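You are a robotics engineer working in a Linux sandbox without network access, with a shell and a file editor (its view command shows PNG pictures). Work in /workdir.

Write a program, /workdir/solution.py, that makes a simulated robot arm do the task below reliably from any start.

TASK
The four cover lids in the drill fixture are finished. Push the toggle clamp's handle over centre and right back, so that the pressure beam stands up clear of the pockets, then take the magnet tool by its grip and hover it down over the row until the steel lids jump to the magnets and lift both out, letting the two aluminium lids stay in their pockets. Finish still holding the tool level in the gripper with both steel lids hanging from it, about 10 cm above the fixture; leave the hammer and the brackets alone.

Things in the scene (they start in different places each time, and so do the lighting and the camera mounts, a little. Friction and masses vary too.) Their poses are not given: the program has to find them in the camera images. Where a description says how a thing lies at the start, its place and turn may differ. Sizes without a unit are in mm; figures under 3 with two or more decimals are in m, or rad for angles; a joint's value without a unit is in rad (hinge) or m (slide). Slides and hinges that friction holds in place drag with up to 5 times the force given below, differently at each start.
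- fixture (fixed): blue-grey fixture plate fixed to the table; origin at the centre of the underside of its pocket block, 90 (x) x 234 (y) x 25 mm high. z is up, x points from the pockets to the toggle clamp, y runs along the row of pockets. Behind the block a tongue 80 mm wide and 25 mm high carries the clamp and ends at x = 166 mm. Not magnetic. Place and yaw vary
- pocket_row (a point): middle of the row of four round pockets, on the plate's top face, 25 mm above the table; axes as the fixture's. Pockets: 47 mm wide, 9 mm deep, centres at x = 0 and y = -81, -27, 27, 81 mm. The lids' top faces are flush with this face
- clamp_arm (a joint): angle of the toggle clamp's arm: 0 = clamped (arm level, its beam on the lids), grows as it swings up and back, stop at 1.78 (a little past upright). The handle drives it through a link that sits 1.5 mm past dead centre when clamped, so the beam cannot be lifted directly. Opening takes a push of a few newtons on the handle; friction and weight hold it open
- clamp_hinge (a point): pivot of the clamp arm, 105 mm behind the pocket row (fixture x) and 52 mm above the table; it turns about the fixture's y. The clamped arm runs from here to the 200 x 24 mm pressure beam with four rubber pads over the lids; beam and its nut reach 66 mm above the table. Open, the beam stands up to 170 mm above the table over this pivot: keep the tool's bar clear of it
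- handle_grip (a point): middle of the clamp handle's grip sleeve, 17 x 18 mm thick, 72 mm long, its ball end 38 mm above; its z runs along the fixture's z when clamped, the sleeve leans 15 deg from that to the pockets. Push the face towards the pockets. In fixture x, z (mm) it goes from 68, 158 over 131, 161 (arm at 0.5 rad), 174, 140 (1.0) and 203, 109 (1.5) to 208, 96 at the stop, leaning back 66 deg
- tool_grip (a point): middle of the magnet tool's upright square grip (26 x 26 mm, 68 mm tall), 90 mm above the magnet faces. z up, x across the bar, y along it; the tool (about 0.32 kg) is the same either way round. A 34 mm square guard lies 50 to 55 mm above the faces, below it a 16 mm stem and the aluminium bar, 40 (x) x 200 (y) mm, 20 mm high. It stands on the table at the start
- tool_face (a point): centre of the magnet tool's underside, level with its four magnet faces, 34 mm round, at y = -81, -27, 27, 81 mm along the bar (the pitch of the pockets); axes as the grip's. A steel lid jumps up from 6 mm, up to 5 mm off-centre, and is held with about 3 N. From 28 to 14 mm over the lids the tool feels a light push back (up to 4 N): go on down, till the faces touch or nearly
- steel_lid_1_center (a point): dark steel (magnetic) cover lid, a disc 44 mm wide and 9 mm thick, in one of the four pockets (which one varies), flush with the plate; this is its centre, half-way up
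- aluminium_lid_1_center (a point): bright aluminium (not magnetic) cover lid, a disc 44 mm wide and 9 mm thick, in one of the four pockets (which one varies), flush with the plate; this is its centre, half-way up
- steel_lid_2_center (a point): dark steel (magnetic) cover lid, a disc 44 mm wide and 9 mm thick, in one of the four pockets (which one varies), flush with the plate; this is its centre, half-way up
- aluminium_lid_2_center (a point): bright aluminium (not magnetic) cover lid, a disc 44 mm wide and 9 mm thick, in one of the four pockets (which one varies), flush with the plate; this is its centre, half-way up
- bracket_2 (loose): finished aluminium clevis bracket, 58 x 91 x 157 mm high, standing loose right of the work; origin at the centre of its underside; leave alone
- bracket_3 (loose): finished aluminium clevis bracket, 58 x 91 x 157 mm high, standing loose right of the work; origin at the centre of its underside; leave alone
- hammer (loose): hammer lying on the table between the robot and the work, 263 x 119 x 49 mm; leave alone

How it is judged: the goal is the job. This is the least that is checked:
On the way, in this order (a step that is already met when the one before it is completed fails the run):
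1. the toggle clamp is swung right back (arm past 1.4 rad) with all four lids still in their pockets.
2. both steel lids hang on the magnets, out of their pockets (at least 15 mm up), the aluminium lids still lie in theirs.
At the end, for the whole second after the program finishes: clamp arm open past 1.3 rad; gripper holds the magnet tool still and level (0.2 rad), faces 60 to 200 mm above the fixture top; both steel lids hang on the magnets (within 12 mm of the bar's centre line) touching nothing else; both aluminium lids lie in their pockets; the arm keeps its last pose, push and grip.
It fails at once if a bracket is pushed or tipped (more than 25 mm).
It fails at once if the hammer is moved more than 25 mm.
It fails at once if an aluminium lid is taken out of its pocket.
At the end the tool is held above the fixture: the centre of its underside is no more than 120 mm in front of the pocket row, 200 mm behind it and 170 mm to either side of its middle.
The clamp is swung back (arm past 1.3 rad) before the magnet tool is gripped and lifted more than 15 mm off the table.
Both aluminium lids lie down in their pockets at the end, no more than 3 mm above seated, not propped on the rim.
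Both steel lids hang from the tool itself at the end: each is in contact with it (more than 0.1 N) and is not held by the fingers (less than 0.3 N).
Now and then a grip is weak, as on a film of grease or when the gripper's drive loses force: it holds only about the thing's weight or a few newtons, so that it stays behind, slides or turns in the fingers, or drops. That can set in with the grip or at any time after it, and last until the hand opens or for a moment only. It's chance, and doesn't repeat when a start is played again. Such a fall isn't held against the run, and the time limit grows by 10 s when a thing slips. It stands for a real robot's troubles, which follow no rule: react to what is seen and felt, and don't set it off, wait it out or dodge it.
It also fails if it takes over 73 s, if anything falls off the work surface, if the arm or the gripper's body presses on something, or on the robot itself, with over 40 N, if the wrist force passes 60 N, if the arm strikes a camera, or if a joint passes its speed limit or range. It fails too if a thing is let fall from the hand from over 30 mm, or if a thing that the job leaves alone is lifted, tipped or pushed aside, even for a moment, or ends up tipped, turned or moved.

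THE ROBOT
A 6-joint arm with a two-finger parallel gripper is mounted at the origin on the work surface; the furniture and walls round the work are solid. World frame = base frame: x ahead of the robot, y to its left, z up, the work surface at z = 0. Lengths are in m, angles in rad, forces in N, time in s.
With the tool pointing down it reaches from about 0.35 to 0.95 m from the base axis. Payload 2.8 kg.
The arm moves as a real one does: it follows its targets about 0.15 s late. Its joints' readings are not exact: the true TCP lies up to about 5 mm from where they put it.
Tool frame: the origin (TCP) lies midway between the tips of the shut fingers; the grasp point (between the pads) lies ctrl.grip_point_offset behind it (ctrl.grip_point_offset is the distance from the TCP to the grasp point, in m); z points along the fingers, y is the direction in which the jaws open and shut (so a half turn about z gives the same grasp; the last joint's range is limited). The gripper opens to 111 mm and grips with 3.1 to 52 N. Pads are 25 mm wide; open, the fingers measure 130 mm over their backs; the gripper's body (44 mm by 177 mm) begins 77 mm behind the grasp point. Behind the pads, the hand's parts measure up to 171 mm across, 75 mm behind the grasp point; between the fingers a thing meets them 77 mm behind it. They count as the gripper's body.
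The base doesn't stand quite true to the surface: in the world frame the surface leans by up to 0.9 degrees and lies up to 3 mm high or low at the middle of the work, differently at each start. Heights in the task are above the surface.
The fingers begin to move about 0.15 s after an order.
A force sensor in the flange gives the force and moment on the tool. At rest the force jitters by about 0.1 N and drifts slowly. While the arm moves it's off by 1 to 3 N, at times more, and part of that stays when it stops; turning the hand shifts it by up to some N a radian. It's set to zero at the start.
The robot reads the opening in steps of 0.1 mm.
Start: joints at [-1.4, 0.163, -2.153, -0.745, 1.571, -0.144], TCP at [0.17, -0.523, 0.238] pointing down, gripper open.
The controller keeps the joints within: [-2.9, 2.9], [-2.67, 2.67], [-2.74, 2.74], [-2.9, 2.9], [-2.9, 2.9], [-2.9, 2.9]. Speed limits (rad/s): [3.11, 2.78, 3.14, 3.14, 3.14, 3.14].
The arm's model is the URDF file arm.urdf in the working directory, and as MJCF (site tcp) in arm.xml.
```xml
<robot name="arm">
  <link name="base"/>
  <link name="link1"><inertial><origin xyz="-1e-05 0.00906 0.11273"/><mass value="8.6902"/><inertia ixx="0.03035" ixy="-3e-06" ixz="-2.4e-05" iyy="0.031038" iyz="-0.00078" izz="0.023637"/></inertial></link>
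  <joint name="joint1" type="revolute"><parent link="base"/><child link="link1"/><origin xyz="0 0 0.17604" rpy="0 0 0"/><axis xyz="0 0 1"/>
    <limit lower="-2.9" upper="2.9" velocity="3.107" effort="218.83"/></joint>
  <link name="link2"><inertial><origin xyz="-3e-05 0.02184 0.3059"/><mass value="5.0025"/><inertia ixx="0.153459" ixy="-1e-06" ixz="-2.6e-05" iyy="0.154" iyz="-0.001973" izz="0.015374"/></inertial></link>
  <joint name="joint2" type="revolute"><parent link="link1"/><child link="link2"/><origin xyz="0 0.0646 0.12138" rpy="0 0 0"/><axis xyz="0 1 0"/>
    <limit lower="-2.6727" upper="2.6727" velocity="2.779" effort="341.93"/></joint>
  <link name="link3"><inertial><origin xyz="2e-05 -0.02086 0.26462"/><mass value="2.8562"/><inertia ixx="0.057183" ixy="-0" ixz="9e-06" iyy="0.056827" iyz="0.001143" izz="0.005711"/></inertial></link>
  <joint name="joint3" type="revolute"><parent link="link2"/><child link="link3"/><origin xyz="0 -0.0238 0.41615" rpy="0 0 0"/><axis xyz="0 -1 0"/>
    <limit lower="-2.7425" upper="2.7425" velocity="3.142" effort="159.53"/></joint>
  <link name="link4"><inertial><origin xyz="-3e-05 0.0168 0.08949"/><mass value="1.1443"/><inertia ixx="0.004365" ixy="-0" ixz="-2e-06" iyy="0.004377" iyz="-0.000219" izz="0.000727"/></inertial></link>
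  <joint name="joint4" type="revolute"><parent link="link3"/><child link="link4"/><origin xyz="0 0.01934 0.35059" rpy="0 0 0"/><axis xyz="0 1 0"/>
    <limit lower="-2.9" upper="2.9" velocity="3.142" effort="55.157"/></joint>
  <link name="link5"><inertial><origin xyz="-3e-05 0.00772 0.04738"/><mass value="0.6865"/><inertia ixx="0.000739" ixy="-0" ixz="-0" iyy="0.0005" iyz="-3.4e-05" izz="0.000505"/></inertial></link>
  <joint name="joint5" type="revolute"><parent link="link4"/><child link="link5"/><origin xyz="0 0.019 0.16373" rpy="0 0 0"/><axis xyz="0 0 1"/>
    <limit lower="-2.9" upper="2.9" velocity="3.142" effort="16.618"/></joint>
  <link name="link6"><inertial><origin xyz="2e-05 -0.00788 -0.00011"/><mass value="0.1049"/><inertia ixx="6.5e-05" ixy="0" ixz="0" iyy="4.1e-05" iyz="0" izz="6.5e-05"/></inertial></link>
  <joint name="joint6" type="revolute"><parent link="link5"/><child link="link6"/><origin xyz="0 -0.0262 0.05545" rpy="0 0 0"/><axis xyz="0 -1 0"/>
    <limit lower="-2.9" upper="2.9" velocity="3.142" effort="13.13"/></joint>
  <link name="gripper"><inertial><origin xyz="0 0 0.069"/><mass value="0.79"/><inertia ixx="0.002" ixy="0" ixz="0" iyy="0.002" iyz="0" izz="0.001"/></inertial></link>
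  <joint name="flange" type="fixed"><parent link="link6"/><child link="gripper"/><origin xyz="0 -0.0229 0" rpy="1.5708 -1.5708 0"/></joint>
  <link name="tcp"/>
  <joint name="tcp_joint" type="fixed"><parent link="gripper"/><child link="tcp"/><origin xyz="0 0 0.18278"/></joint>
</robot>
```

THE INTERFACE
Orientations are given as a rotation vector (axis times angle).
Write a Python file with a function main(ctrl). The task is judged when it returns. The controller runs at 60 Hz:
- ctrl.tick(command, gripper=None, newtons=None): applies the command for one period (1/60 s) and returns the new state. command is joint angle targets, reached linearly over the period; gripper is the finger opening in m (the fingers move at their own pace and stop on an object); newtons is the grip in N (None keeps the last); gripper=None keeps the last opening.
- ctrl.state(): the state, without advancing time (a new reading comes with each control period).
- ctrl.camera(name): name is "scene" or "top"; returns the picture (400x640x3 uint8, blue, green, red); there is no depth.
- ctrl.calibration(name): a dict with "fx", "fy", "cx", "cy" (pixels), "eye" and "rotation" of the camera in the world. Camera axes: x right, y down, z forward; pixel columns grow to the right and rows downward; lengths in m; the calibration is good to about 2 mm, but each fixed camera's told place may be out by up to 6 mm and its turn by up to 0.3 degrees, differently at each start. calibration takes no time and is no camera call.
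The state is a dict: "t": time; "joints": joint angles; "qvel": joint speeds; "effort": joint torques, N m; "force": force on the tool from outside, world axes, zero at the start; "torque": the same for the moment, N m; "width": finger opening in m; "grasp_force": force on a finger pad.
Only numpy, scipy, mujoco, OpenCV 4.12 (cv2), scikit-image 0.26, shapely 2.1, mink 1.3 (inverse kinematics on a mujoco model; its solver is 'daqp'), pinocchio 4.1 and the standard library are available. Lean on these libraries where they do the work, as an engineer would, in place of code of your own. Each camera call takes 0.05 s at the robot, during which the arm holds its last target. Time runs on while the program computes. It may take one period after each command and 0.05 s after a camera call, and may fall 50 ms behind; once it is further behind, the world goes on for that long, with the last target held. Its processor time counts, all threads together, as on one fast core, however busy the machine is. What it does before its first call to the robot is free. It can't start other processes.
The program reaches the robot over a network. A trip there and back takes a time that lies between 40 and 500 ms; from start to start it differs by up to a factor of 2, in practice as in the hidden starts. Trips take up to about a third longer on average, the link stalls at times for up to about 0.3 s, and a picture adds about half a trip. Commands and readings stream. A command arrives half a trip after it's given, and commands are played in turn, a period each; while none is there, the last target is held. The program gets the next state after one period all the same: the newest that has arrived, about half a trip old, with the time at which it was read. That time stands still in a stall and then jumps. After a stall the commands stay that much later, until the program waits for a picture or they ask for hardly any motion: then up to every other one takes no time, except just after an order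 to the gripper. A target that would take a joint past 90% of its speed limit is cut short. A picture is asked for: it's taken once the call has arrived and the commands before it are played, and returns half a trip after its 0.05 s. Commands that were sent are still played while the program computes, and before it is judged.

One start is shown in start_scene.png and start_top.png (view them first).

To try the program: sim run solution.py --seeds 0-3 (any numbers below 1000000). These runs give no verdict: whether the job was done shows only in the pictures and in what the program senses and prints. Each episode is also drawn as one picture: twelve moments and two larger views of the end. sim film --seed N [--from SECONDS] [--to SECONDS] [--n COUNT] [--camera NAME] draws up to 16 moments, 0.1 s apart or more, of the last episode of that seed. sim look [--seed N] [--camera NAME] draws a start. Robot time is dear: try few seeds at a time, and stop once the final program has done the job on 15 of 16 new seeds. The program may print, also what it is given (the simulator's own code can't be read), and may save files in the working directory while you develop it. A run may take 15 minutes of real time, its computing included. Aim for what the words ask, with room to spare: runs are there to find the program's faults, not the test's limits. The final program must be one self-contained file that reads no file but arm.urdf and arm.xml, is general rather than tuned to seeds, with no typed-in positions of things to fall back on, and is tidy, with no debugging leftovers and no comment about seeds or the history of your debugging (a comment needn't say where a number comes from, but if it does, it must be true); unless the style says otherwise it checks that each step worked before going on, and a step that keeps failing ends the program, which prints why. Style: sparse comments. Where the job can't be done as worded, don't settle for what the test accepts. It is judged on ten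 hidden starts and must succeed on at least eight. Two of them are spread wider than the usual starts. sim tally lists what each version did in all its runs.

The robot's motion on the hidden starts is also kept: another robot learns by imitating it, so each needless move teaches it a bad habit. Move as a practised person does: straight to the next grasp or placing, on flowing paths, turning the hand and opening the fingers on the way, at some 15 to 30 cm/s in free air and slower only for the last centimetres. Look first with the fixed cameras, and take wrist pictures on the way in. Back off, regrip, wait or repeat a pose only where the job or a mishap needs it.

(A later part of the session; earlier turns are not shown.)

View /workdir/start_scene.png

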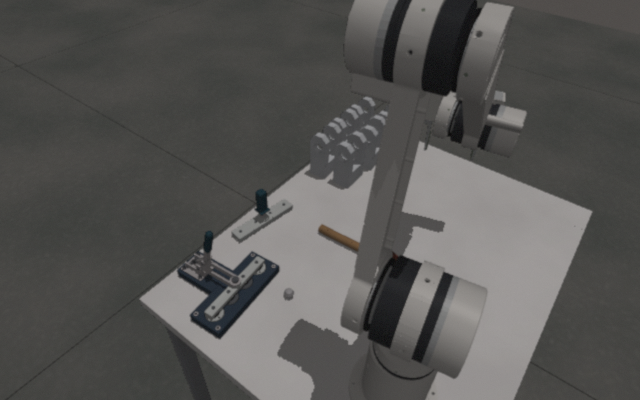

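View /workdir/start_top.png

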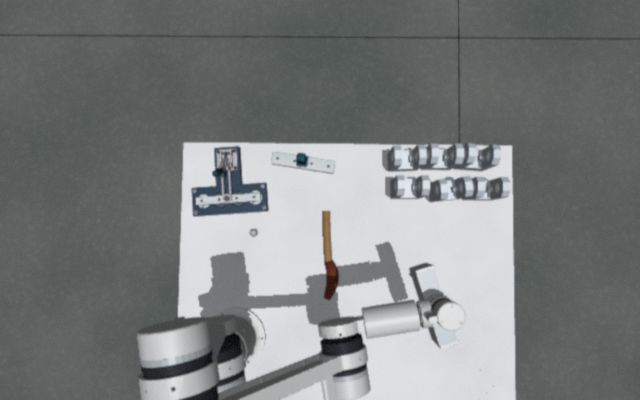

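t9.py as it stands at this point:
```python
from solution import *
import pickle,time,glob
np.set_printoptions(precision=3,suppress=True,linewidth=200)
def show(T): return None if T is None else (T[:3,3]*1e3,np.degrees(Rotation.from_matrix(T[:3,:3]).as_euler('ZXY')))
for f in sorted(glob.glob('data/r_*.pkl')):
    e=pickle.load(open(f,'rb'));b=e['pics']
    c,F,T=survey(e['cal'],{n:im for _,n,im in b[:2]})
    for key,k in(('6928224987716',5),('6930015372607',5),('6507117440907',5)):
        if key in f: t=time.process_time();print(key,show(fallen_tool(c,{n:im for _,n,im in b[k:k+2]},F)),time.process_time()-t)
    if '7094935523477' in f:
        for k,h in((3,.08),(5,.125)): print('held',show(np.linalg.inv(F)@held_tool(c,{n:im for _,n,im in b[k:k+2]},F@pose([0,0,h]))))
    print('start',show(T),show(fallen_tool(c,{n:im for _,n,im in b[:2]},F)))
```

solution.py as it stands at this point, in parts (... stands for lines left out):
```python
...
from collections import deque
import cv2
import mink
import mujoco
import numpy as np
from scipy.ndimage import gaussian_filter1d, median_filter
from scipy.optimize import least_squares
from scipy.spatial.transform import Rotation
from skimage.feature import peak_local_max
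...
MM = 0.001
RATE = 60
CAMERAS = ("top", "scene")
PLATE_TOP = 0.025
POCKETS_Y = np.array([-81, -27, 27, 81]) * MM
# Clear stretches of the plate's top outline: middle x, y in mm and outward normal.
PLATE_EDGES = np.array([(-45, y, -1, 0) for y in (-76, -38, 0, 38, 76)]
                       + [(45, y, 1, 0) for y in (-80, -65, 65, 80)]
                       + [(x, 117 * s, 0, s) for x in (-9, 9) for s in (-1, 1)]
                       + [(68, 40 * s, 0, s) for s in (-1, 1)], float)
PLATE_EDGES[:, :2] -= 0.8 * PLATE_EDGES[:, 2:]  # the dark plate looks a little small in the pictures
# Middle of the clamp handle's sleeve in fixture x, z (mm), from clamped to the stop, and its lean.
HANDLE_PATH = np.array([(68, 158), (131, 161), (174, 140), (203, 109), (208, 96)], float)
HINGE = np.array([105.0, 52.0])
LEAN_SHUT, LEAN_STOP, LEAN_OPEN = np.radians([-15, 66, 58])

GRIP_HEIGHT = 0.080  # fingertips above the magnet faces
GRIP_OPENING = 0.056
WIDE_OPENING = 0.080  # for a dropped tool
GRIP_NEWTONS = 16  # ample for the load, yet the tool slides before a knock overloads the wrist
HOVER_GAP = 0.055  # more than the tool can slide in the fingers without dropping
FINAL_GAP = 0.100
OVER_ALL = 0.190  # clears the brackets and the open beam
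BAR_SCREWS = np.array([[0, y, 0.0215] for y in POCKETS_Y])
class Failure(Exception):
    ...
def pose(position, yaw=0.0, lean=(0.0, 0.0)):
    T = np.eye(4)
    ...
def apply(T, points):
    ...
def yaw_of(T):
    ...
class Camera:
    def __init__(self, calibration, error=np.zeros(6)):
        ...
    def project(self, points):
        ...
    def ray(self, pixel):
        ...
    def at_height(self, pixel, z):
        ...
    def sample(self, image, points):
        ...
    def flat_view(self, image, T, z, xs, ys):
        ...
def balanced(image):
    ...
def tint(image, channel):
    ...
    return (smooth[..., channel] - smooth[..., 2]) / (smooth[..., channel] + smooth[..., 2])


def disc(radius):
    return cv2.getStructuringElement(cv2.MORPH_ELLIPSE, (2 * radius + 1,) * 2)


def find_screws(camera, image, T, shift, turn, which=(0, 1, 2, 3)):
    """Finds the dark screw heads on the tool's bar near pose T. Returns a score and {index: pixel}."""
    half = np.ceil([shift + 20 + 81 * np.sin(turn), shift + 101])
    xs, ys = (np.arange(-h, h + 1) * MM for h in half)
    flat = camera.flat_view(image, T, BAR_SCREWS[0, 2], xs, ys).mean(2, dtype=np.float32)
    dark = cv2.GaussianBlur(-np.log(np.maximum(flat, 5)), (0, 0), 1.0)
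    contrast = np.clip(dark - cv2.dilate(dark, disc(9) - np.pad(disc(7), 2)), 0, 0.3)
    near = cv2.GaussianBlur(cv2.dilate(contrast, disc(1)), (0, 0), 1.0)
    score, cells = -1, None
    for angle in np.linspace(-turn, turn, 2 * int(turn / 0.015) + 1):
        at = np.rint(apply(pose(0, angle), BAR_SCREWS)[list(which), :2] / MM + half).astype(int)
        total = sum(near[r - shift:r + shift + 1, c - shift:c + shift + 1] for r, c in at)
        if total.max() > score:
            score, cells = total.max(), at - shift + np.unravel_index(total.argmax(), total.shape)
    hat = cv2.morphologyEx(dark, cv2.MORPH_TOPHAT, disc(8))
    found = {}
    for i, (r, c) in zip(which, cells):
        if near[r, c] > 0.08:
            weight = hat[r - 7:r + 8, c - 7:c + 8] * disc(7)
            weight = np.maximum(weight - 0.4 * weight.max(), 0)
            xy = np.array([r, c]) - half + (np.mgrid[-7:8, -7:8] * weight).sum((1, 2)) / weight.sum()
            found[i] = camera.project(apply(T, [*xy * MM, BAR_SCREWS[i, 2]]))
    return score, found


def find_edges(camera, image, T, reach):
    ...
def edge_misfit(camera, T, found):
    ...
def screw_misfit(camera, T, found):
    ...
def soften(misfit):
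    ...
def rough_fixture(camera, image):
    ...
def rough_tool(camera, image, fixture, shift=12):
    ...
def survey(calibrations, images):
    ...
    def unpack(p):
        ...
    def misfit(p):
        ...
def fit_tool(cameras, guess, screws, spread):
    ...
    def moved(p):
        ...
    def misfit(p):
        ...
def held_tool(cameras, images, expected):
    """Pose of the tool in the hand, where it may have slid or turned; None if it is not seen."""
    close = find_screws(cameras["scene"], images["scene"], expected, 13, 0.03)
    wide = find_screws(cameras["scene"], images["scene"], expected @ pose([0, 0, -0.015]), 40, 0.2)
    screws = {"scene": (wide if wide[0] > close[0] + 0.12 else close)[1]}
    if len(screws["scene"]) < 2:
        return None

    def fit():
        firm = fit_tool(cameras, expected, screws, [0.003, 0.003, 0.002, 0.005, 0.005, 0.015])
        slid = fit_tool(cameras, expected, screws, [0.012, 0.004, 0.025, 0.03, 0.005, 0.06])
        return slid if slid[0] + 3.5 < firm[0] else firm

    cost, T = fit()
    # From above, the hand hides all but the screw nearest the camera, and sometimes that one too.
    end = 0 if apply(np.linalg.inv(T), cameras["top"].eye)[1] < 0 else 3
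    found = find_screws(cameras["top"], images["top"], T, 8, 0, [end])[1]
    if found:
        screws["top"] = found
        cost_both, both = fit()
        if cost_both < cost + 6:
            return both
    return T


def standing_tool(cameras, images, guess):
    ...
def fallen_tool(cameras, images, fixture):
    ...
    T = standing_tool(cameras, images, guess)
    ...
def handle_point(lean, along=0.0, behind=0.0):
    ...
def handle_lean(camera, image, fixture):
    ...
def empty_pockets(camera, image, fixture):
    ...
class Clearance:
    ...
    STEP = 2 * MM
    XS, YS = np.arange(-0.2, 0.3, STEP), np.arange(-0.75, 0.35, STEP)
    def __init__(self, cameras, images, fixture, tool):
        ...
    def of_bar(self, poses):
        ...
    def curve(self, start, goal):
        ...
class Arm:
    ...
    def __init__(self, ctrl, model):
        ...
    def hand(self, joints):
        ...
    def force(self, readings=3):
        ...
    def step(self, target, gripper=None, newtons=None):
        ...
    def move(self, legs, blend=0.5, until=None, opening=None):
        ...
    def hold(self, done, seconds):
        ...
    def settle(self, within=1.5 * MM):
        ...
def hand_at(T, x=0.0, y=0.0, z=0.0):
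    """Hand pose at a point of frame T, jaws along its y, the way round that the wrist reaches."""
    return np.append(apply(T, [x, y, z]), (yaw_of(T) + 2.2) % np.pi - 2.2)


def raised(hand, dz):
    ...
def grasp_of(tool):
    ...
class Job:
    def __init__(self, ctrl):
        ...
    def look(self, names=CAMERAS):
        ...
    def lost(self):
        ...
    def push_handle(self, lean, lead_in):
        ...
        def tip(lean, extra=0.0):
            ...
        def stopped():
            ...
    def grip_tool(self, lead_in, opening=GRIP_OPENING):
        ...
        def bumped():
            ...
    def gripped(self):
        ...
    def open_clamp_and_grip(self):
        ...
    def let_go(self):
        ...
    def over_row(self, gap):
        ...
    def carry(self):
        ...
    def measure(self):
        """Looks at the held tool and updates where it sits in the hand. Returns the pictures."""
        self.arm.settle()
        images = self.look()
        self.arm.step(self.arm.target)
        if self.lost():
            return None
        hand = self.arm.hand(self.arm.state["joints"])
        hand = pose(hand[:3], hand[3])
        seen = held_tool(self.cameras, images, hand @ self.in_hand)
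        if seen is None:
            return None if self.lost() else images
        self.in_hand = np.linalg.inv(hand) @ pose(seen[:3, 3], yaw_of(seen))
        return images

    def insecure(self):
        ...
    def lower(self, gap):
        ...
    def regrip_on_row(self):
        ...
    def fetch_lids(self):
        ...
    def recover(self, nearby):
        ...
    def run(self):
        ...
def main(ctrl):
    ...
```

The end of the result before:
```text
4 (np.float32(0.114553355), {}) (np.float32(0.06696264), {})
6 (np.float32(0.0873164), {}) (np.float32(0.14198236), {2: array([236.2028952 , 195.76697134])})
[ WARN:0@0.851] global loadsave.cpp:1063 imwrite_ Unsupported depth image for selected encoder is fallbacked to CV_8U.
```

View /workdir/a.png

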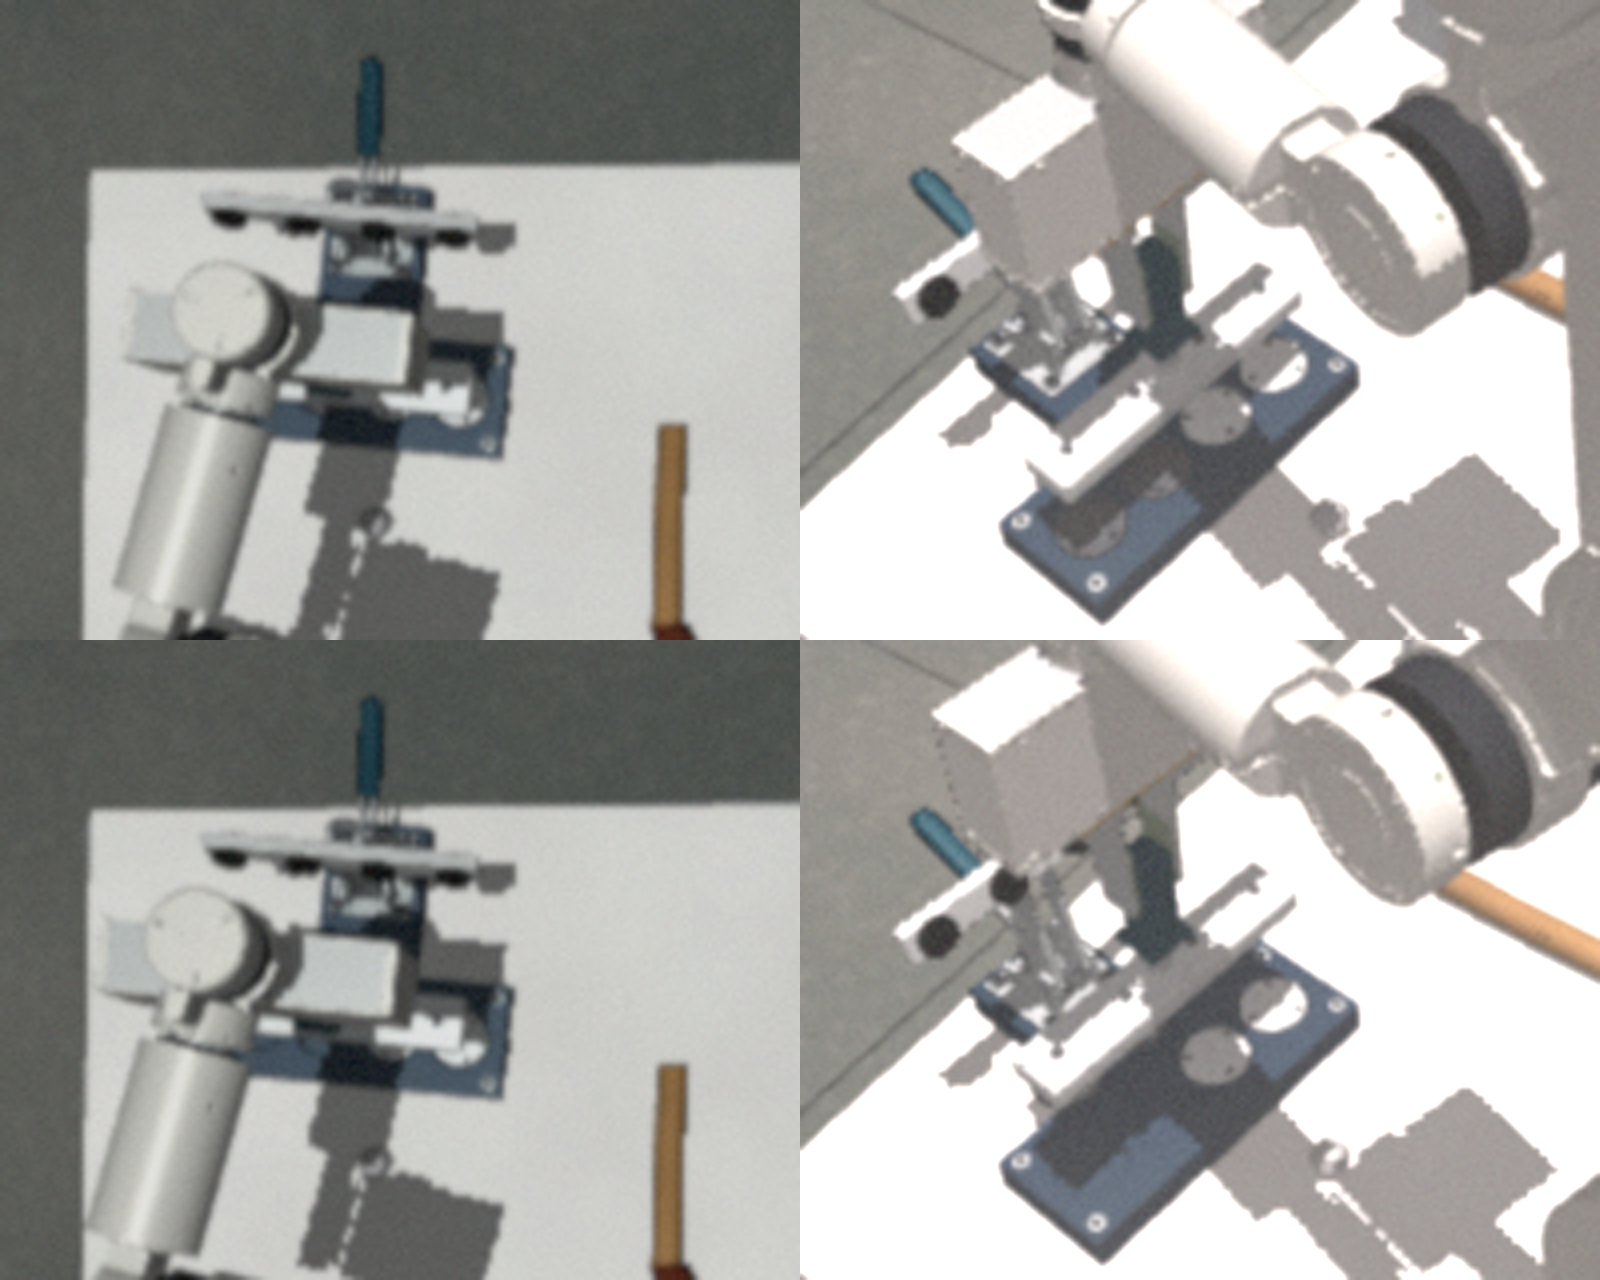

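```bash
cd /workdir; python - <<'E'
s=open('solution.py').read()
def rep(a,b):
    global s
    assert s.count(a)==1,a
    s=s.replace(a,b)
rep("which=(0, 1, 2, 3)):","which=(0, 1, 2, 3), lengthwise=False):")
rep('''    contrast = np.clip(dark - cv2.dilate(dark, disc(9) - np.pad(disc(7), 2)), 0, 0.3)
''','''    ring, spot = disc(9) - np.pad(disc(7), 2), disc(8)
    if lengthwise:
        ring, spot = ring[9:10], spot[8:9]
    contrast = np.clip(dark - cv2.dilate(dark, ring), 0, 0.3)
''')
rep("cv2.MORPH_TOPHAT, disc(8))","cv2.MORPH_TOPHAT, spot)")
rep('''    screws = {"scene": (wide if wide[0] > close[0] + 0.12 else close)[1]}
    if len(screws["scene"]) < 2:
        return None
''','''    found = (wide if wide[0] > close[0] + 0.12 else close)[1]
    if len(found) < 2:
        # The edge of the hand's shadow may run along the screws: judge them along the bar only.
        found = find_screws(cameras["scene"], images["scene"], expected, 13, 0.03, (0, 2, 3), lengthwise=True)[1]
        if len(found) < 3:
            return None
    screws = {"scene": found}
''')
open('solution.py','w').write(s)
E
cat > t10.py <<'E'
from solution import *
import pickle,glob
np.set_printoptions(precision=1,suppress=True,linewidth=200)
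for f in sorted(glob.glob('data/r_*.pkl')):
    e=pickle.load(open(f,'rb'));b=e['pics']; names=[n for n,_ in e['ev']]
    if names[3:5]!=['measure','lower']: continue
    c,F,T=survey(e['cal'],{n:im for _,n,im in b[:2]}); P=F@pose([0,0,.08]); o=[]
    for kw in({},dict(which=(0,2,3),lengthwise=True)):
        s,fd=find_screws(c['scene'],b[4][2],P,13,.03,**kw)
        o.append((round(float(s),2),list(fd),(np.linalg.inv(P)@fit_tool(c,P,{'scene':fd},[.003,.003,.002,.005,.005,.015])[1])[:3,3]*1e3 if fd else None))
    print(f[-10:],*o)
E
python t10.py
```

```text
369947.pkl (0.9, [0, 2, 3], array([-0.9,  3.4, -1.6])) (0.9, [0, 2, 3], array([-0.8,  3.4, -1.6]))
429288.pkl (0.9, [0, 2, 3], array([-0.8,  2.6, -1.8])) (0.9, [0, 2, 3], array([-0.8,  2.6, -1.8]))
316430.pkl (0.89, [0, 2, 3], array([-0. , -1.2, -1.1])) (0.9, [0, 2, 3], array([ 0. , -1.2, -1.1]))
762787.pkl (0.65, [2, 3], array([-0.6,  1.5, -0.7])) (0.7, [0, 2, 3], array([ 0.4,  1.6, -1.3]))
094046.pkl (0.89, [0, 2, 3], array([ 0.3,  1.7, -1. ])) (0.9, [0, 2, 3], array([ 0.4,  1.7, -1.1]))
650474.pkl (0.89, [0, 2, 3], array([ 1.6,  5.2, -1.4])) (0.9, [0, 2, 3], array([ 1.5,  5.2, -1.5]))
084286.pkl (0.89, [0, 2, 3], array([ 0.7,  2.9, -0.7])) (0.9, [0, 2, 3], array([ 0.7,  2.9, -0.7]))
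498783.pkl (0.89, [0, 2, 3], array([ 0.2, -1.3, -1. ])) (0.9, [0, 2, 3], array([ 0.3, -1.3, -1. ]))
402899.pkl (0.9, [0, 2, 3], array([ 0.7,  2.8, -0.8])) (0.9, [0, 2, 3], array([ 0.7,  2.8, -0.8]))
523477.pkl (0.58, [0, 2], array([-8.6,  0.4, -2.7])) (0.85, [0, 2, 3], array([-12.2,   2.6,  -3.5]))
454192.pkl (0.58, [0, 2], array([-8.8,  0.2, -2.7])) (0.84, [0, 2, 3], array([-12.3,   2.4,  -3.5]))
714820.pkl (0.77, [0, 2, 3], array([-0.9,  3.3, -1.4])) (0.9, [0, 2, 3], array([-0.9,  3.3, -1.5]))
026775.pkl (0.11, [], None) (0.89, [0, 2, 3], array([ 1.7,  1.7, -0.5]))
```

```bash
cd /workdir; python - <<'E'
s=open('solution.py').read()
def rep(a,b):
    global s
    assert s.count(a)==1,a
    s=s.replace(a,b)
rep('''    if len(found) < 2:
        # The edge of the hand's shadow may run along the screws: judge them along the bar only.
        found = find_screws(cameras["scene"], images["scene"], expected, 13, 0.03, (0, 2, 3), lengthwise=True)[1]
        if len(found) < 3:
            return None
''','''    if len(found) < 3:
        # The edge of the hand's shadow may run along the screws: judge them along the bar only.
        score, along = find_screws(cameras["scene"], images["scene"], expected @ pose([0, 0, -0.01]), 20, 0.06,
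                                   lengthwise=True)
        if len(along) >= 3 and score > 0.6:
            found = along
    if len(found) < 2:
        return None
''')
rep('''the way round that the wrist reaches."""
    return np.append(apply(T, [x, y, z]), (yaw_of(T) + 2.2) % np.pi - 2.2)''','''turned the shorter way round."""
    return np.append(apply(T, [x, y, z]), (yaw_of(T) + np.pi / 2) % np.pi - np.pi / 2)''')
rep('''Returns the pictures."""''','''Returns the pictures, or None if it is lost."""''')
rep('''        if seen is None:
            return None if self.lost() else images
        self.in_hand = np.linalg.inv(hand) @ pose(seen[:3, 3], yaw_of(seen))
''','''        if seen is None:
            print("the tool's screws are not seen; going by its last known place in the hand")
        else:
            self.in_hand = np.linalg.inv(hand) @ pose(seen[:3, 3], yaw_of(seen))
''')
rep("sleeve in fixture x, z (mm), from clamped to the stop, and its lean.","sleeve in fixture x, z (mm), from clamped to the stop.")
open('solution.py','w').write(s)
E
cat solution.py
cat > t11.py <<'E'
from solution import *
import pickle,glob
np.set_printoptions(precision=1,suppress=True,linewidth=200)
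for f in sorted(glob.glob('data/r_*.pkl')):
    e=pickle.load(open(f,'rb'));b=e['pics']; names=[n for n,_ in e['ev']]
    if names[3:5]!=['measure','lower'] or len(b)<7: continue
    c,F,T=survey(e['cal'],{n:im for _,n,im in b[:2]}); o=[]
    for k,h in((3,.08),(5,.125)):
        P=F@pose([0,0,h]);T=held_tool(c,{n:im for _,n,im in b[k:k+2]},P); o.append(None if T is None else (np.linalg.inv(P)@T)[:3,3]*1e3)
    print(f[-10:],*o)
E
python t11.py
cat solution.py wrap.py - > run.py <<'E'
_mv=Arm.move; _n=[0]
def mv(self,legs,*a,**k):
    _n[0]+=1
    return _mv(self,legs[:10] if _n[0]==1 else legs,*a,**k)
Arm.move=mv
E
sim run run.py --seeds 19
```

```text
"""Opens the toggle clamp, then lifts the two steel lids out of the fixture with the magnet tool."""
from collections import deque

import cv2
import mink
import mujoco
import numpy as np
from scipy.ndimage import gaussian_filter1d, median_filter
from scipy.optimize import least_squares
from scipy.spatial.transform import Rotation
from skimage.feature import peak_local_max

cv2.setNumThreads(1)

MM = 0.001
RATE = 60
CAMERAS = ("top", "scene")
PLATE_TOP = 0.025
POCKETS_Y = np.array([-81, -27, 27, 81]) * MM
# Clear stretches of the plate's top outline: middle x, y in mm and outward normal.
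PLATE_EDGES = np.array([(-45, y, -1, 0) for y in (-76, -38, 0, 38, 76)]
                       + [(45, y, 1, 0) for y in (-80, -65, 65, 80)]
                       + [(x, 117 * s, 0, s) for x in (-9, 9) for s in (-1, 1)]
                       + [(68, 40 * s, 0, s) for s in (-1, 1)], float)
PLATE_EDGES[:, :2] -= 0.8 * PLATE_EDGES[:, 2:]  # the dark plate looks a little small in the pictures
# Middle of the clamp handle's sleeve in fixture x, z (mm), from clamped to the stop.
HANDLE_PATH = np.array([(68, 158), (131, 161), (174, 140), (203, 109), (208, 96)], float)
HINGE = np.array([105.0, 52.0])
LEAN_SHUT, LEAN_STOP, LEAN_OPEN = np.radians([-15, 66, 58])

GRIP_HEIGHT = 0.080  # fingertips above the magnet faces
GRIP_OPENING = 0.056
WIDE_OPENING = 0.080  # for a dropped tool
GRIP_NEWTONS = 16  # ample for the load, yet the tool slides before a knock overloads the wrist
HOVER_GAP = 0.055  # more than the tool can slide in the fingers without dropping
FINAL_GAP = 0.100
OVER_ALL = 0.190  # clears the brackets and the open beam
BAR_SCREWS = np.array([[0, y, 0.0215] for y in POCKETS_Y])


class Failure(Exception):
    pass


def pose(position, yaw=0.0, lean=(0.0, 0.0)):
    T = np.eye(4)
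    T[:3, :3] = (Rotation.from_rotvec([*lean, 0]) * Rotation.from_rotvec([0, 0, yaw])).as_matrix()
    T[:3, 3] = position
    return T


def apply(T, points):
    return np.asarray(points) @ T[:3, :3].T + T[:3, 3]


def yaw_of(T):
    return np.arctan2(T[1, 0], T[0, 0])


class Camera:
    def __init__(self, calibration, error=np.zeros(6)):
        self.calibration = calibration
        self.focal = np.array([calibration["fx"], calibration["fy"]])
        self.centre = np.array([calibration["cx"], calibration["cy"]])
        self.eye = calibration["eye"] + error[:3]
        self.R = (Rotation.from_rotvec(error[3:]) * Rotation.from_rotvec(calibration["rotation"])).as_matrix()

    def project(self, points):
        p = (points - self.eye) @ self.R
        return p[..., :2] / p[..., 2:] * self.focal + self.centre

    def ray(self, pixel):
        return self.R @ np.append((pixel - self.centre) / self.focal, 1)

    def at_height(self, pixel, z):
        ray = self.ray(pixel)
        return self.eye + ray * (z - self.eye[2]) / ray[2]

    def sample(self, image, points):
        uv = self.project(points).astype(np.float32).reshape(len(points), -1, 2)
        return cv2.remap(image, uv, None, cv2.INTER_CUBIC, borderMode=cv2.BORDER_REPLICATE)

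    def flat_view(self, image, T, z, xs, ys):
        """The image laid onto the plane z of frame T; rows run along xs, columns along ys."""
        x, y = np.meshgrid(xs, ys, indexing="ij")
        return self.sample(image, apply(T, np.dstack([x, y, np.full_like(x, z)])))


def balanced(image):
    """The image with its colours scaled so that the white table comes out grey."""
    pixels = image[::4, ::4].reshape(-1, 3)
    white = np.median(pixels[pixels[:, 1] >= np.percentile(pixels[:, 1], 85)], axis=0)
    return image * np.float32(white.mean() / white)


def tint(image, channel):
    """Relative excess of blue (0) or green (1) over red."""
    smooth = cv2.GaussianBlur(balanced(image), (0, 0), 0.8) + 4
    return (smooth[..., channel] - smooth[..., 2]) / (smooth[..., channel] + smooth[..., 2])


def disc(radius):
    return cv2.getStructuringElement(cv2.MORPH_ELLIPSE, (2 * radius + 1,) * 2)


def find_screws(camera, image, T, shift, turn, which=(0, 1, 2, 3), lengthwise=False):
    """Finds the dark screw heads on the tool's bar near pose T. Returns a score and {index: pixel}."""
    half = np.ceil([shift + 20 + 81 * np.sin(turn), shift + 101])
    xs, ys = (np.arange(-h, h + 1) * MM for h in half)
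    flat = camera.flat_view(image, T, BAR_SCREWS[0, 2], xs, ys).mean(2, dtype=np.float32)
    dark = cv2.GaussianBlur(-np.log(np.maximum(flat, 5)), (0, 0), 1.0)
    ring, spot = disc(9) - np.pad(disc(7), 2), disc(8)
    if lengthwise:
        ring, spot = ring[9:10], spot[8:9]
    contrast = np.clip(dark - cv2.dilate(dark, ring), 0, 0.3)
    near = cv2.GaussianBlur(cv2.dilate(contrast, disc(1)), (0, 0), 1.0)
    score, cells = -1, None
    for angle in np.linspace(-turn, turn, 2 * int(turn / 0.015) + 1):
        at = np.rint(apply(pose(0, angle), BAR_SCREWS)[list(which), :2] / MM + half).astype(int)
        total = sum(near[r - shift:r + shift + 1, c - shift:c + shift + 1] for r, c in at)
        if total.max() > score:
            score, cells = total.max(), at - shift + np.unravel_index(total.argmax(), total.shape)
    hat = cv2.morphologyEx(dark, cv2.MORPH_TOPHAT, spot)
    found = {}
    for i, (r, c) in zip(which, cells):
        if near[r, c] > 0.08:
            weight = hat[r - 7:r + 8, c - 7:c + 8] * disc(7)
            weight = np.maximum(weight - 0.4 * weight.max(), 0)
            xy = np.array([r, c]) - half + (np.mgrid[-7:8, -7:8] * weight).sum((1, 2)) / weight.sum()
            found[i] = camera.project(apply(T, [*xy * MM, BAR_SCREWS[i, 2]]))
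    return score, found


def find_edges(camera, image, T, reach):
    """Finds the plate's outline near pose T. Returns (outline stretch, pixel) pairs."""
    blue, _, red = cv2.split(balanced(image))
    across = np.arange(-reach, reach + 0.1, 0.25)
    found = []
    for edge in PLATE_EDGES:
        middle, normal = np.append(edge[:2], PLATE_TOP / MM), np.append(edge[2:], 0)
        strip = middle + across[:, None, None] * normal + np.arange(-15, 16)[:, None] * np.cross(normal, [0, 0, 1])
        profile = camera.sample(blue - red, apply(T, strip * MM)).mean(1)
        k = gaussian_filter1d(profile, 5, order=1).argmin()
        if 0 < k < len(across) - 1:
            found.append((edge, camera.project(apply(T, (middle + across[k] * normal) * MM))))
    return found


def edge_misfit(camera, T, found):
    """Distances in pixels of the found points from the outline at pose T."""
    edges, pixels = (np.array(column) for column in zip(*found))
    middles = np.column_stack([edges[:, :2] * MM, np.full(len(edges), PLATE_TOP)])
    a = camera.project(apply(T, middles))
    along = camera.project(apply(T, middles + np.cross(edges[:, [2, 3, 3]] * [MM, MM, 0], [0, 0, 1]))) - a
    gap = pixels - a
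    return (along[:, 0] * gap[:, 1] - along[:, 1] * gap[:, 0]) / np.linalg.norm(along, axis=1)


def screw_misfit(camera, T, found):
    return np.ravel([camera.project(apply(T, BAR_SCREWS[i])) - pixel for i, pixel in found.items()])


def soften(misfit):
    """Scales pixel misfits by their noise and limits the pull of outliers."""
    r = misfit / 0.25
    return r / (1 + (r / 2) ** 2) ** 0.3


def rough_fixture(camera, image):
    """Matches the plate's blue T shape anywhere in the arm's reach."""
    step = 5 * MM
    xs, ys, span = np.arange(-0.1, 1.1, step), np.arange(-0.9, 0.7, step), np.arange(-36, 37) * step
    flat = np.clip(camera.flat_view(tint(image, 0), np.eye(4), PLATE_TOP, xs, ys), 0, 0.15)
    grid = np.dstack(np.meshgrid(span, span, [0], indexing="ij"))
    score, best = 0.45, None
    for yaw in np.radians(np.arange(-90, 91, 4)):
        x, y, _ = np.moveaxis(apply(pose(0, -yaw), grid), 2, 0)
        plate = (abs(x) < 0.045) & (abs(y) < 0.117) & ((abs(x) > 0.02) | (abs(y) > 0.103))
        plate |= (x > 0.04) & (x < 0.166) & (abs(y) < 0.04) & ((x < 0.09) | (abs(y) > 0.033))
        _, match, _, (c, r) = cv2.minMaxLoc(cv2.matchTemplate(flat, np.float32(plate), cv2.TM_CCOEFF_NORMED))
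        if match > score:
            score, best = match, pose([xs[r + 36], ys[c + 36], 0], yaw)
    if best is None:
        raise Failure("the fixture is not in view")
    return best


def rough_tool(camera, image, fixture, shift=12):
    """Pose of the upright tool from above: a teal spot with the bar's screw heads about it. Else None."""
    teal = cv2.GaussianBlur(tint(image, 1), (0, 0), 2.5)
    score, best = 0.35, None
    for row, column in peak_local_max(teal, min_distance=6, num_peaks=8):
        grip = camera.at_height(np.array([column, row]), 0.11)
        x, y, _ = apply(np.linalg.inv(fixture), grip)
        if 0.055 < x < 0.27 and abs(y) < 0.04:  # the clamp's handle
            continue
        floor = fixture[2, 3] + (PLATE_TOP if abs(x) < 0.055 and abs(y) < 0.15 else 0)
        match, found = find_screws(camera, image, pose([*grip[:2], floor]), shift, np.pi / 2)
        if match > score and len(found) >= 2:
            i, j = min(found), max(found)
            a, b = (camera.at_height(found[k], floor + BAR_SCREWS[k, 2]) for k in (i, j))
            along = (b - a) / np.linalg.norm(b - a)
            score, best = match, pose([*(a - along * POCKETS_Y[i])[:2], floor], np.arctan2(-along[0], along[1]))
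        if score > 0.55:
            break
    return best


def survey(calibrations, images):
    """Fits the fixture, the tool, the table's plane and both cameras' mounting errors together."""
    cameras = {name: Camera(calibrations[name]) for name in CAMERAS}
    fixture = rough_fixture(cameras["top"], images["top"])
    tool = rough_tool(cameras["top"], images["top"], fixture)
    if tool is None:
        raise Failure("the magnet tool is not in view")
    spread = np.array([2 * MM, 0.008, 0.008] + 2 * (3 * [3 * MM] + 3 * [0.002]))
    middle = (fixture[:2, 3] + tool[:2, 3]) / 2

    def unpack(p):
        height, lean = p[6], p[7:9]
        on_table = [pose([x, y, height + lean[0] * (y - middle[1]) - lean[1] * (x - middle[0])], yaw, lean)
                    for x, y, yaw in (p[:3], p[3:6])]
        return {n: Camera(calibrations[n], e) for n, e in zip(CAMERAS, (p[9:15], p[15:]))}, *on_table

    def misfit(p):
        cameras, fixture, tool = unpack(p)
        return np.concatenate([soften(edge_misfit(cameras[n], fixture, edges[n])) for n in CAMERAS]
                              + [soften(screw_misfit(cameras[n], tool, screws[n])) for n in CAMERAS]
                              + [p[6:] / spread])

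    p = np.array([*fixture[:2, 3], yaw_of(fixture), *tool[:2, 3], yaw_of(tool), *0 * spread])
    for reach, with_scene in ((24, False), (7, True)):
        edges = {n: find_edges(cameras[n], images[n], fixture, reach) for n in CAMERAS}
        screws = {n: find_screws(cameras[n], images[n], tool, 10, 0.04)[1] if with_scene or n == "top" else {}
                  for n in CAMERAS}
        if min(map(len, edges.values())) < 8:
            raise Failure("the fixture's outline is not clear in both cameras")
        p = least_squares(misfit, p, x_scale=0.003, ftol=1e-4, max_nfev=30).x
        cameras, fixture, tool = unpack(p)
    return cameras, fixture, tool


def fit_tool(cameras, guess, screws, spread):
    """Tool pose from its screw heads, given the spread of x, y, z and three turns about a guess."""
    def moved(p):
        return guess @ pose(p[:3], p[5], p[3:5])

    def misfit(p):
        return np.concatenate([soften(screw_misfit(cameras[n], moved(p), screws[n])) for n in screws] + [p / spread])

    fit = least_squares(misfit, np.zeros(6), x_scale=0.003, ftol=1e-4, max_nfev=30)
    return fit.cost, moved(fit.x)


def held_tool(cameras, images, expected):
    """Pose of the tool in the hand, where it may have slid or turned; None if it is not seen."""
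    close = find_screws(cameras["scene"], images["scene"], expected, 13, 0.03)
    wide = find_screws(cameras["scene"], images["scene"], expected @ pose([0, 0, -0.015]), 40, 0.2)
    found = (wide if wide[0] > close[0] + 0.12 else close)[1]
    if len(found) < 3:
        # The edge of the hand's shadow may run along the screws: judge them along the bar only.
        score, along = find_screws(cameras["scene"], images["scene"], expected @ pose([0, 0, -0.01]), 20, 0.06,
                                   lengthwise=True)
        if len(along) >= 3 and score > 0.6:
            found = along
    if len(found) < 2:
        return None
    screws = {"scene": found}

    def fit():
        firm = fit_tool(cameras, expected, screws, [0.003, 0.003, 0.002, 0.005, 0.005, 0.015])
        slid = fit_tool(cameras, expected, screws, [0.012, 0.004, 0.025, 0.03, 0.005, 0.06])
        return slid if slid[0] + 3.5 < firm[0] else firm

    cost, T = fit()
    # From above, the hand hides all but the screw nearest the camera, and sometimes that one too.
    end = 0 if apply(np.linalg.inv(T), cameras["top"].eye)[1] < 0 else 3
    found = find_screws(cameras["top"], images["top"], T, 8, 0, [end])[1]
    if found:
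        screws["top"] = found
        cost_both, both = fit()
        if cost_both < cost + 6:
            return both
    return T


def standing_tool(cameras, images, guess):
    """Pose of the tool if it is seen standing close to the guess, else None."""
    searches = {n: find_screws(cameras[n], images[n], guess, 16, 0.12) for n in CAMERAS}
    screws = {n: found for n, (score, found) in searches.items() if score > 0.3 and len(found) >= 2}
    if not screws:
        return None
    cost, T = fit_tool(cameras, guess, screws, [0.01, 0.01, 0.003 * len(screws) ** 2, 0.04, 0.01, 0.1])
    return T if cost < 15 else None


def fallen_tool(cameras, images, fixture):
    """Pose of a dropped tool, which may be propped up on something; None if it is not seen upright."""
    flat = rough_tool(cameras["top"], images["top"], fixture, shift=30)
    if flat is None:
        return None
    middle = cameras["top"].project(apply(flat, BAR_SCREWS.mean(0)))
    guesses = [pose(cameras["top"].at_height(middle, z), yaw_of(flat)) @ pose(0, lean=(pitch, 0))
               @ pose(-BAR_SCREWS.mean(0)) for z in (0.025, 0.04, 0.055) for pitch in np.linspace(-0.36, 0.36, 19)]
    guess = max(guesses, key=lambda T: sum(find_screws(cameras[n], images[n], T, 10, 0)[0] for n in CAMERAS)
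                - 0.4 * abs(T[2, 1]))
    T = standing_tool(cameras, images, guess)
    if T is None:
        return None
    # The screws lie on one line, so the roll about it is taken from the teal grip.
    rolled = [T @ pose(BAR_SCREWS.mean(0), lean=(0, roll)) @ pose(-BAR_SCREWS.mean(0))
              for roll in np.linspace(-0.5, 0.5, 21)]
    axes = np.array([apply(R, [[0, 0, z] for z in np.linspace(0.07, 0.12, 6)]) for R in rolled])
    teal = sum(cameras[n].sample(cv2.GaussianBlur(tint(images[n], 1), (0, 0), 3), axes).sum(1) for n in CAMERAS)
    return rolled[teal.argmax()]


def handle_point(lean, along=0.0, behind=0.0):
    """Fixture x, z in mm of a point set off from the middle of the handle's sleeve."""
    arm = HANDLE_PATH - HINGE
    angles = np.arctan2(*arm.T)
< truncated lines 322-378 >
        r, c = (np.clip(np.rint((v - axis[0]) / self.STEP).astype(int), 0, len(axis) - 1)
                for v, axis in ((p.real, self.XS), (p.imag, self.YS)))
        return self.distance[r, c].min(-1)

    def curve(self, start, goal):
        """The least bent level curve that takes the bar clear of everything, or None."""
        bends = np.array([(x, y, 0, turn) for x in np.linspace(-0.16, 0.16, 11)
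                          for y in np.linspace(-0.12, 0.12, 7) for turn in np.linspace(-0.6, 0.6, 5)])
        s = np.linspace(0, 1, 25)[:, None]
        curves = start + s * (goal - start) + 2 * s * (1 - s) * bends[:, None]
        travel = np.linalg.norm(np.diff(curves[..., :2], axis=1, prepend=curves[:, :1, :2]), axis=2).cumsum(1)
        wanted = np.minimum(self.of_bar(start) - 3 * MM + 0.12 * travel, 0.025)
        clear = (self.of_bar(curves) >= wanted).all(1)
        cost = np.linalg.norm(bends * [1, 1, 0, 0.15], axis=1)
        return curves[clear][cost[clear].argmin()] if clear.any() else None


class Arm:
    """Moves the downward-pointing hand. A hand pose is (x, y, z, yaw); the jaws open along its y."""

    def __init__(self, ctrl, model):
        self.ctrl = ctrl
        self.kinematics = mink.Configuration(model)
        self.task = mink.FrameTask("tcp", "site", position_cost=1.0, orientation_cost=0.3)
        self.state = ctrl.state()
        self.forces = deque([self.state["force"]], maxlen=12)
        self.joints = np.array(self.state["joints"])
        self.target = self.hand(self.joints)

    def hand(self, joints):
        self.kinematics.update(joints)
        T = self.kinematics.get_transform_frame_to_world("tcp", "site").as_matrix()
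        return np.append(T[:3, 3], yaw_of(T))

    def force(self, readings=3):
        return np.mean(list(self.forces)[-readings:], axis=0)

    def step(self, target, gripper=None, newtons=None):
        self.task.set_target(mink.SE3.from_matrix(pose(target[:3], target[3]) @ np.diag([1.0, -1, -1, 1])))
        self.kinematics.update(self.joints)
        for _ in range(2):
            self.kinematics.integrate_inplace(mink.solve_ik(self.kinematics, [self.task], 1, "daqp", damping=1e-6), 1)
        if np.linalg.norm(self.task.compute_error(self.kinematics)[:3]) > 2 * MM:
            raise Failure("the pose is out of the arm's reach")
        self.joints, self.target = self.kinematics.q, np.array(target)
        self.state = self.ctrl.tick(self.joints, gripper, newtons)
        self.forces.append(self.state["force"])

    def move(self, legs, blend=0.5, until=None, opening=None):
        """Follows (pose, speed) legs with rounded corners. Returns whether until() stopped it."""
        knots, times = [self.target], [0.0]
        for goal, speed in legs:
            gap = goal - knots[-1]
            knots.append(goal)
            times.append(times[-1] + max(np.linalg.norm(gap[:3]) / speed, abs(gap[3]) / 1.0, 1e-3))
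        window = np.hanning(int(blend * RATE) + 2)[1:-1]
        clock = np.arange(-blend, times[-1] + blend + 1 / RATE, 1 / RATE)
        path = np.column_stack([np.convolve(np.interp(clock, times, c), window / window.sum(), "valid")
                                for c in np.transpose(knots)])
        for i, target in enumerate(path):
            self.step(target, opening if i == RATE // 2 else None)
            if until and until():
                return True
        return False

    def hold(self, done, seconds):
        for _ in range(int(seconds * RATE)):
            if done():
                return True
            self.step(self.target)
        return False

    def settle(self, within=1.5 * MM):
        self.hold(lambda: np.linalg.norm((self.hand(self.state["joints"]) - self.target)[:3]) < within, 0.8)


def hand_at(T, x=0.0, y=0.0, z=0.0):
    """Hand pose at a point of frame T, jaws along its y, turned the shorter way round."""
    return np.append(apply(T, [x, y, z]), (yaw_of(T) + np.pi / 2) % np.pi - np.pi / 2)


def raised(hand, dz):
    return hand + [0, 0, dz, 0]


def grasp_of(tool):
    return raised(hand_at(tool, z=GRIP_HEIGHT + 0.015), -0.015)


class Job:
    def __init__(self, ctrl):
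        model = mujoco.MjModel.from_xml_path("arm.xml")
        self.ctrl, self.arm = ctrl, Arm(ctrl, model)
        images = self.look()
        self.cameras, self.fixture, self.tool = survey({n: ctrl.calibration(n) for n in CAMERAS}, images)
        self.clearance = Clearance(self.cameras, images, self.fixture, self.tool)
        self.in_hand = None  # the tool's pose in the hand's frame

    def look(self, names=CAMERAS):
        return {name: self.ctrl.camera(name) for name in names}

    def lost(self):
        return self.arm.state["width"] < 0.021

    def push_handle(self, lean, lead_in):
        """Pushes the handle round its arc with the nearly shut fingers until the stop is felt."""
        arm = self.arm

        def tip(lean, extra=0.0):
            x, z = (handle_point(lean, along=10, behind=extra - 9) - [12.5, 0]) * MM
            return hand_at(self.fixture, x, 0, z)

        if lean < 0.1:
            # While the handle leans forward the fingers' side meets its ball end.
            legs = [(hand_at(self.fixture, -0.025, -0.01, 0.180), 0.3),
                    (hand_at(self.fixture, 0.02, 0, 0.173), 0.2), (hand_at(self.fixture, 0.05, 0, 0.173), 0.07)]
        else:
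            legs = [(raised(tip(lean, -15), 0.08), 0.25), (tip(lean, -15), 0.1)]
        last = LEAN_STOP - 0.015
        legs += [(tip(a), 0.12) for a in np.linspace(np.clip(lean, 0, last), last, 12)]
        legs += [(tip(LEAN_STOP, 11), 0.009)]
        near_stop = tip(last)[2] + MM
        free = arm.force()

        def stopped():
            nonlocal free
            if apply(np.linalg.inv(self.fixture), arm.target[:3])[0] < 0.04:
                free = arm.force(12)
            return np.linalg.norm(arm.force() - free) > (8 if arm.target[2] < near_stop else 30)

        arm.move(lead_in + legs, 0.4, stopped, opening=0.006)

    def grip_tool(self, lead_in, opening=GRIP_OPENING):
        """Comes down over the standing tool's grip and orders the fingers shut."""
        arm, grasp = self.arm, grasp_of(self.tool)
        free = arm.force()

        def bumped():
            nonlocal free
            if arm.target[2] > grasp[2] + 0.06 or np.linalg.norm((arm.target - grasp)[:2]) > 0.02:
                free = arm.force(12)
            return (arm.force() - free)[2] > 12

        legs = [(raised(grasp, 0.095), 0.28), (raised(grasp, 0.05), 0.18), (grasp, 0.1)]
        if arm.move(lead_in + legs, 0.45, bumped, opening):
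            return False
        arm.step(arm.target, 0.0, GRIP_NEWTONS)
        return True

    def gripped(self):
        """Waits for the fingers to close, and checks that they have the grip between them."""
        arm = self.arm
        arm.hold(lambda: self.lost() or arm.state["grasp_force"] > 0.8 * GRIP_NEWTONS, 1.2)
        self.in_hand = pose([0, 0, -GRIP_HEIGHT])
        return 0.023 < arm.state["width"] < 0.040

    def open_clamp_and_grip(self):
        lean, lead_in = LEAN_SHUT, []
        for _ in range(3):
            self.push_handle(lean, lead_in)
            x = apply(np.linalg.inv(self.fixture), self.arm.target[:3])[0]
            ordered = self.grip_tool([(hand_at(self.fixture, x, -0.02, OVER_ALL + 0.005), 0.22)])
            lean = handle_lean(self.cameras["scene"], self.look(["scene"])["scene"], self.fixture)
            if lean > LEAN_OPEN:
                return ordered and self.gripped()
            print(f"the handle leans only {np.degrees(lean):.0f} deg; pushing again")
            self.let_go()
            lead_in = [(raised(self.arm.target, 0.15), 0.2)]
        raise Failure("the clamp does not stay open")

    def let_go(self):
        self.arm.step(self.arm.target, GRIP_OPENING)
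        self.arm.hold(lambda: self.arm.state["width"] > 0.04, 1.0)

    def over_row(self, gap):
        """Hand pose that puts the magnet faces this far above the lids."""
        row = hand_at(self.fixture, z=PLATE_TOP + gap)
        return hand_at(pose(row[:3], row[3]) @ np.linalg.inv(self.in_hand))

    def carry(self):
        """Carries the tool to hover over the row, low if there is room, else over the top."""
        start, goal = self.arm.target, self.over_row(HOVER_GAP)
        lifted = np.array([*start[:2], max(goal[2] - 0.01, start[2] + 0.03), start[3]])
        curve = self.clearance.curve(lifted, goal)
        if curve is None:
            high = GRIP_HEIGHT + OVER_ALL
            curve = [np.array([*p[:2], high, p[3]]) for p in (start, goal)] + [goal]
        legs = [(raised(start, 0.01), 0.08)] + [(p, 0.22) for p in curve]
        return not self.arm.move(legs, 0.5, self.lost)

    def measure(self):
        """Looks at the held tool and updates where it sits in the hand. Returns the pictures, or None if it is lost."""
        self.arm.settle()
        images = self.look()
        self.arm.step(self.arm.target)
        if self.lost():
            return None
        hand = self.arm.hand(self.arm.state["joints"])
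        hand = pose(hand[:3], hand[3])
        seen = held_tool(self.cameras, images, hand @ self.in_hand)
        if seen is None:
            print("the tool's screws are not seen; going by its last known place in the hand")
        else:
            self.in_hand = np.linalg.inv(hand) @ pose(seen[:3, 3], yaw_of(seen))
        return images

    def insecure(self):
        """Whether the tool has slid or turned in the fingers, or the grip has gone slack."""
        x, _, z = self.in_hand[:3, 3]
        state = self.arm.state
        return (-z - GRIP_HEIGHT > 0.007 or abs(x) > 0.009 or abs(yaw_of(self.in_hand)) > 0.04
                or state["width"] > 0.029 or state["grasp_force"] < GRIP_NEWTONS / 2)

    def lower(self, gap):
        """Lowers the magnets to this gap over the lids, through their light push back, or until they touch."""
        arm = self.arm
        free = arm.force(12)
        now = arm.target[2] - self.over_row(0)[2]
        legs = [(self.over_row(min(g, now)), speed)
                for g, speed in ((0.03, 0.08), (max(gap, 0) + 0.006, 0.04), (gap, 0.012))]
        self.tool = self.fixture @ pose([0, 0, PLATE_TOP])
        arm.move(legs, 0.3, lambda: self.lost() or (arm.force() - free)[2] > 10)

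    def regrip_on_row(self):
        """Takes a fresh hold of the tool where it stands on the lids."""
        self.let_go()
        tool = standing_tool(self.cameras, self.look(), self.tool)
        if tool is None:
            return False
        self.arm.move([(grasp_of(tool), 0.08)], 0.3)
        self.arm.step(self.arm.target, 0.0, GRIP_NEWTONS)
        return self.gripped()

    def fetch_lids(self):
        """Takes the gripped tool to the row and lifts the steel lids out. Returns False if the tool is lost."""
        arm = self.arm
        on_row = np.linalg.norm(apply(np.linalg.inv(self.fixture), self.tool[:3, 3])[:2]) < 0.015
        if not on_row and not (self.carry() and self.measure()):
            return False
        for attempt in range(4):
            if attempt or not on_row:
                regrip = self.insecure()
                self.lower(-0.005 if attempt or regrip else 0.0015)
                if self.lost() or (regrip and not self.regrip_on_row()):
                    return False
            legs = [(raised(arm.target, 0.012), 0.04), (self.over_row(FINAL_GAP), 0.15)]
            images = None if arm.move(legs, 0.4, self.lost) else self.measure()
            if not images:
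                return False
            out = sum(empty_pockets(self.cameras["scene"], images["scene"], self.fixture))
            if out > 2:
                raise Failure("an aluminium lid is out of its pocket")
            if out == 2 and not self.insecure():
                return True
            print("the tool is slipping in the fingers" if self.insecure() else f"{out} of the 2 steel lids came out")
        raise Failure("the steel lids could not be lifted out with a secure grip")

    def recover(self, nearby):
        """Finds the tool after it was lost, and grips it again."""
        arm = self.arm
        arm.step(arm.target, WIDE_OPENING)
        arm.settle(5 * MM)
        tool = standing_tool(self.cameras, self.look(), self.tool) if nearby else None
        arm.hold(lambda: arm.state["width"] > 0.04, 1.0)
        lead_in = []
        if tool is None:
            # Swing the arm to the right, where it hides the tool from neither camera.
            x, y, z, yaw = arm.target
            bearing = np.clip(np.arctan2(y, x) - 0.9, -1.5, -1.0)
            aside = np.array([0.45 * np.cos(bearing), 0.45 * np.sin(bearing), 0.24, np.clip(yaw - 0.4, -1.3, 0)])
            arm.move([(np.array([x, y, max(z, 0.22), yaw]), 0.2), (aside, 0.3)])
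            arm.settle(0.02)
            tool = fallen_tool(self.cameras, self.look(), self.fixture)
            if tool is None:
                raise Failure("the dropped tool is not seen standing upright")
            lead_in = [(raised(grasp_of(tool), 0.13), 0.3)]
        self.tool = tool
        return self.grip_tool(lead_in, WIDE_OPENING) and self.gripped()

    def run(self):
        held = self.open_clamp_and_grip()
        for _ in range(4):
            if held and self.fetch_lids():
                return
            print("the tool is not in the hand; fetching it again")
            held = self.recover(nearby=held)
        raise Failure("the tool keeps slipping from the hand")


def main(ctrl):
    try:
        Job(ctrl).run()
        print("done: the tool is held over the fixture and both steel lids are out")
    except Failure as failure:
        print("stopped:", failure)
369947.pkl [ 0.2  2.5 -3. ] [-0.5  0.6  1.5]
429288.pkl [-1.3  3.1 -0.8] [-0.4 -1.1  0.9]
316430.pkl [-1.3 -0.1  0.8] [-1.  -1.   1.1]
762787.pkl [ 0.5  1.6 -1.2] [0.9 0.3 0.2]
094046.pkl [ 0.3  1.7 -1. ] [ 0.3 -1.   0.3]
650474.pkl [0.7 6.2 0.2] [-0.9 -0.3  2. ]
402899.pkl [ 0.3  3.1 -0.3] None
523477.pkl [-11.2   1.   -4.1] [19.2  2.   5.3]
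454192.pkl [-11.5   0.9  -3.9] [ 0.7 -2.4 -0.7]
714820.pkl [-0.4  2.7 -2.3] [ 0.5  0.8 -9.4]
026775.pkl [ 1.9  1.7 -0.2] [  4.2   0.8 -13. ]
seed 19: ran (24.34 s, 0.29 s of it while the program computed)
  peaks (forces smoothed over 0.04 s; joint_speed as a share of its limit): {'wrist_N': 23.98, 'joint_speed': 0.24}
  printed:
      push end [154.3  -0.  157.6] F [428.2 -81.5  -0.1] T [ 384.9 -429.9    0.7] [-6.3 -1.8]
    the handle leans only -15 deg; pushing again
      push end [203.7  -0.  102.2] F [428.2 -81.5  -0.1] T [ 384.9 -429.9    0.7] [-6.3 -1.8]
      measure t=19.3 [ -1.1   6.1 -82.3] yaw 0.1 F [-1.8  0.1 -3.9] w 26.0 g 15.9
      lower touched None pushback gap [27.4 14.7] peak 6.5
      measure t=23.0 [ -0.9   6.5 -82. ] yaw 0.2 F [-1.9 -0.1 -5.3] w 26.0 g 16.0
    done: the tool is held over the fixture and both steel lids are out
      data/r_1799227658821384309.pkl
seed 19 drawn, picture: /workdir/pics/film_45_19.png
1 run
```

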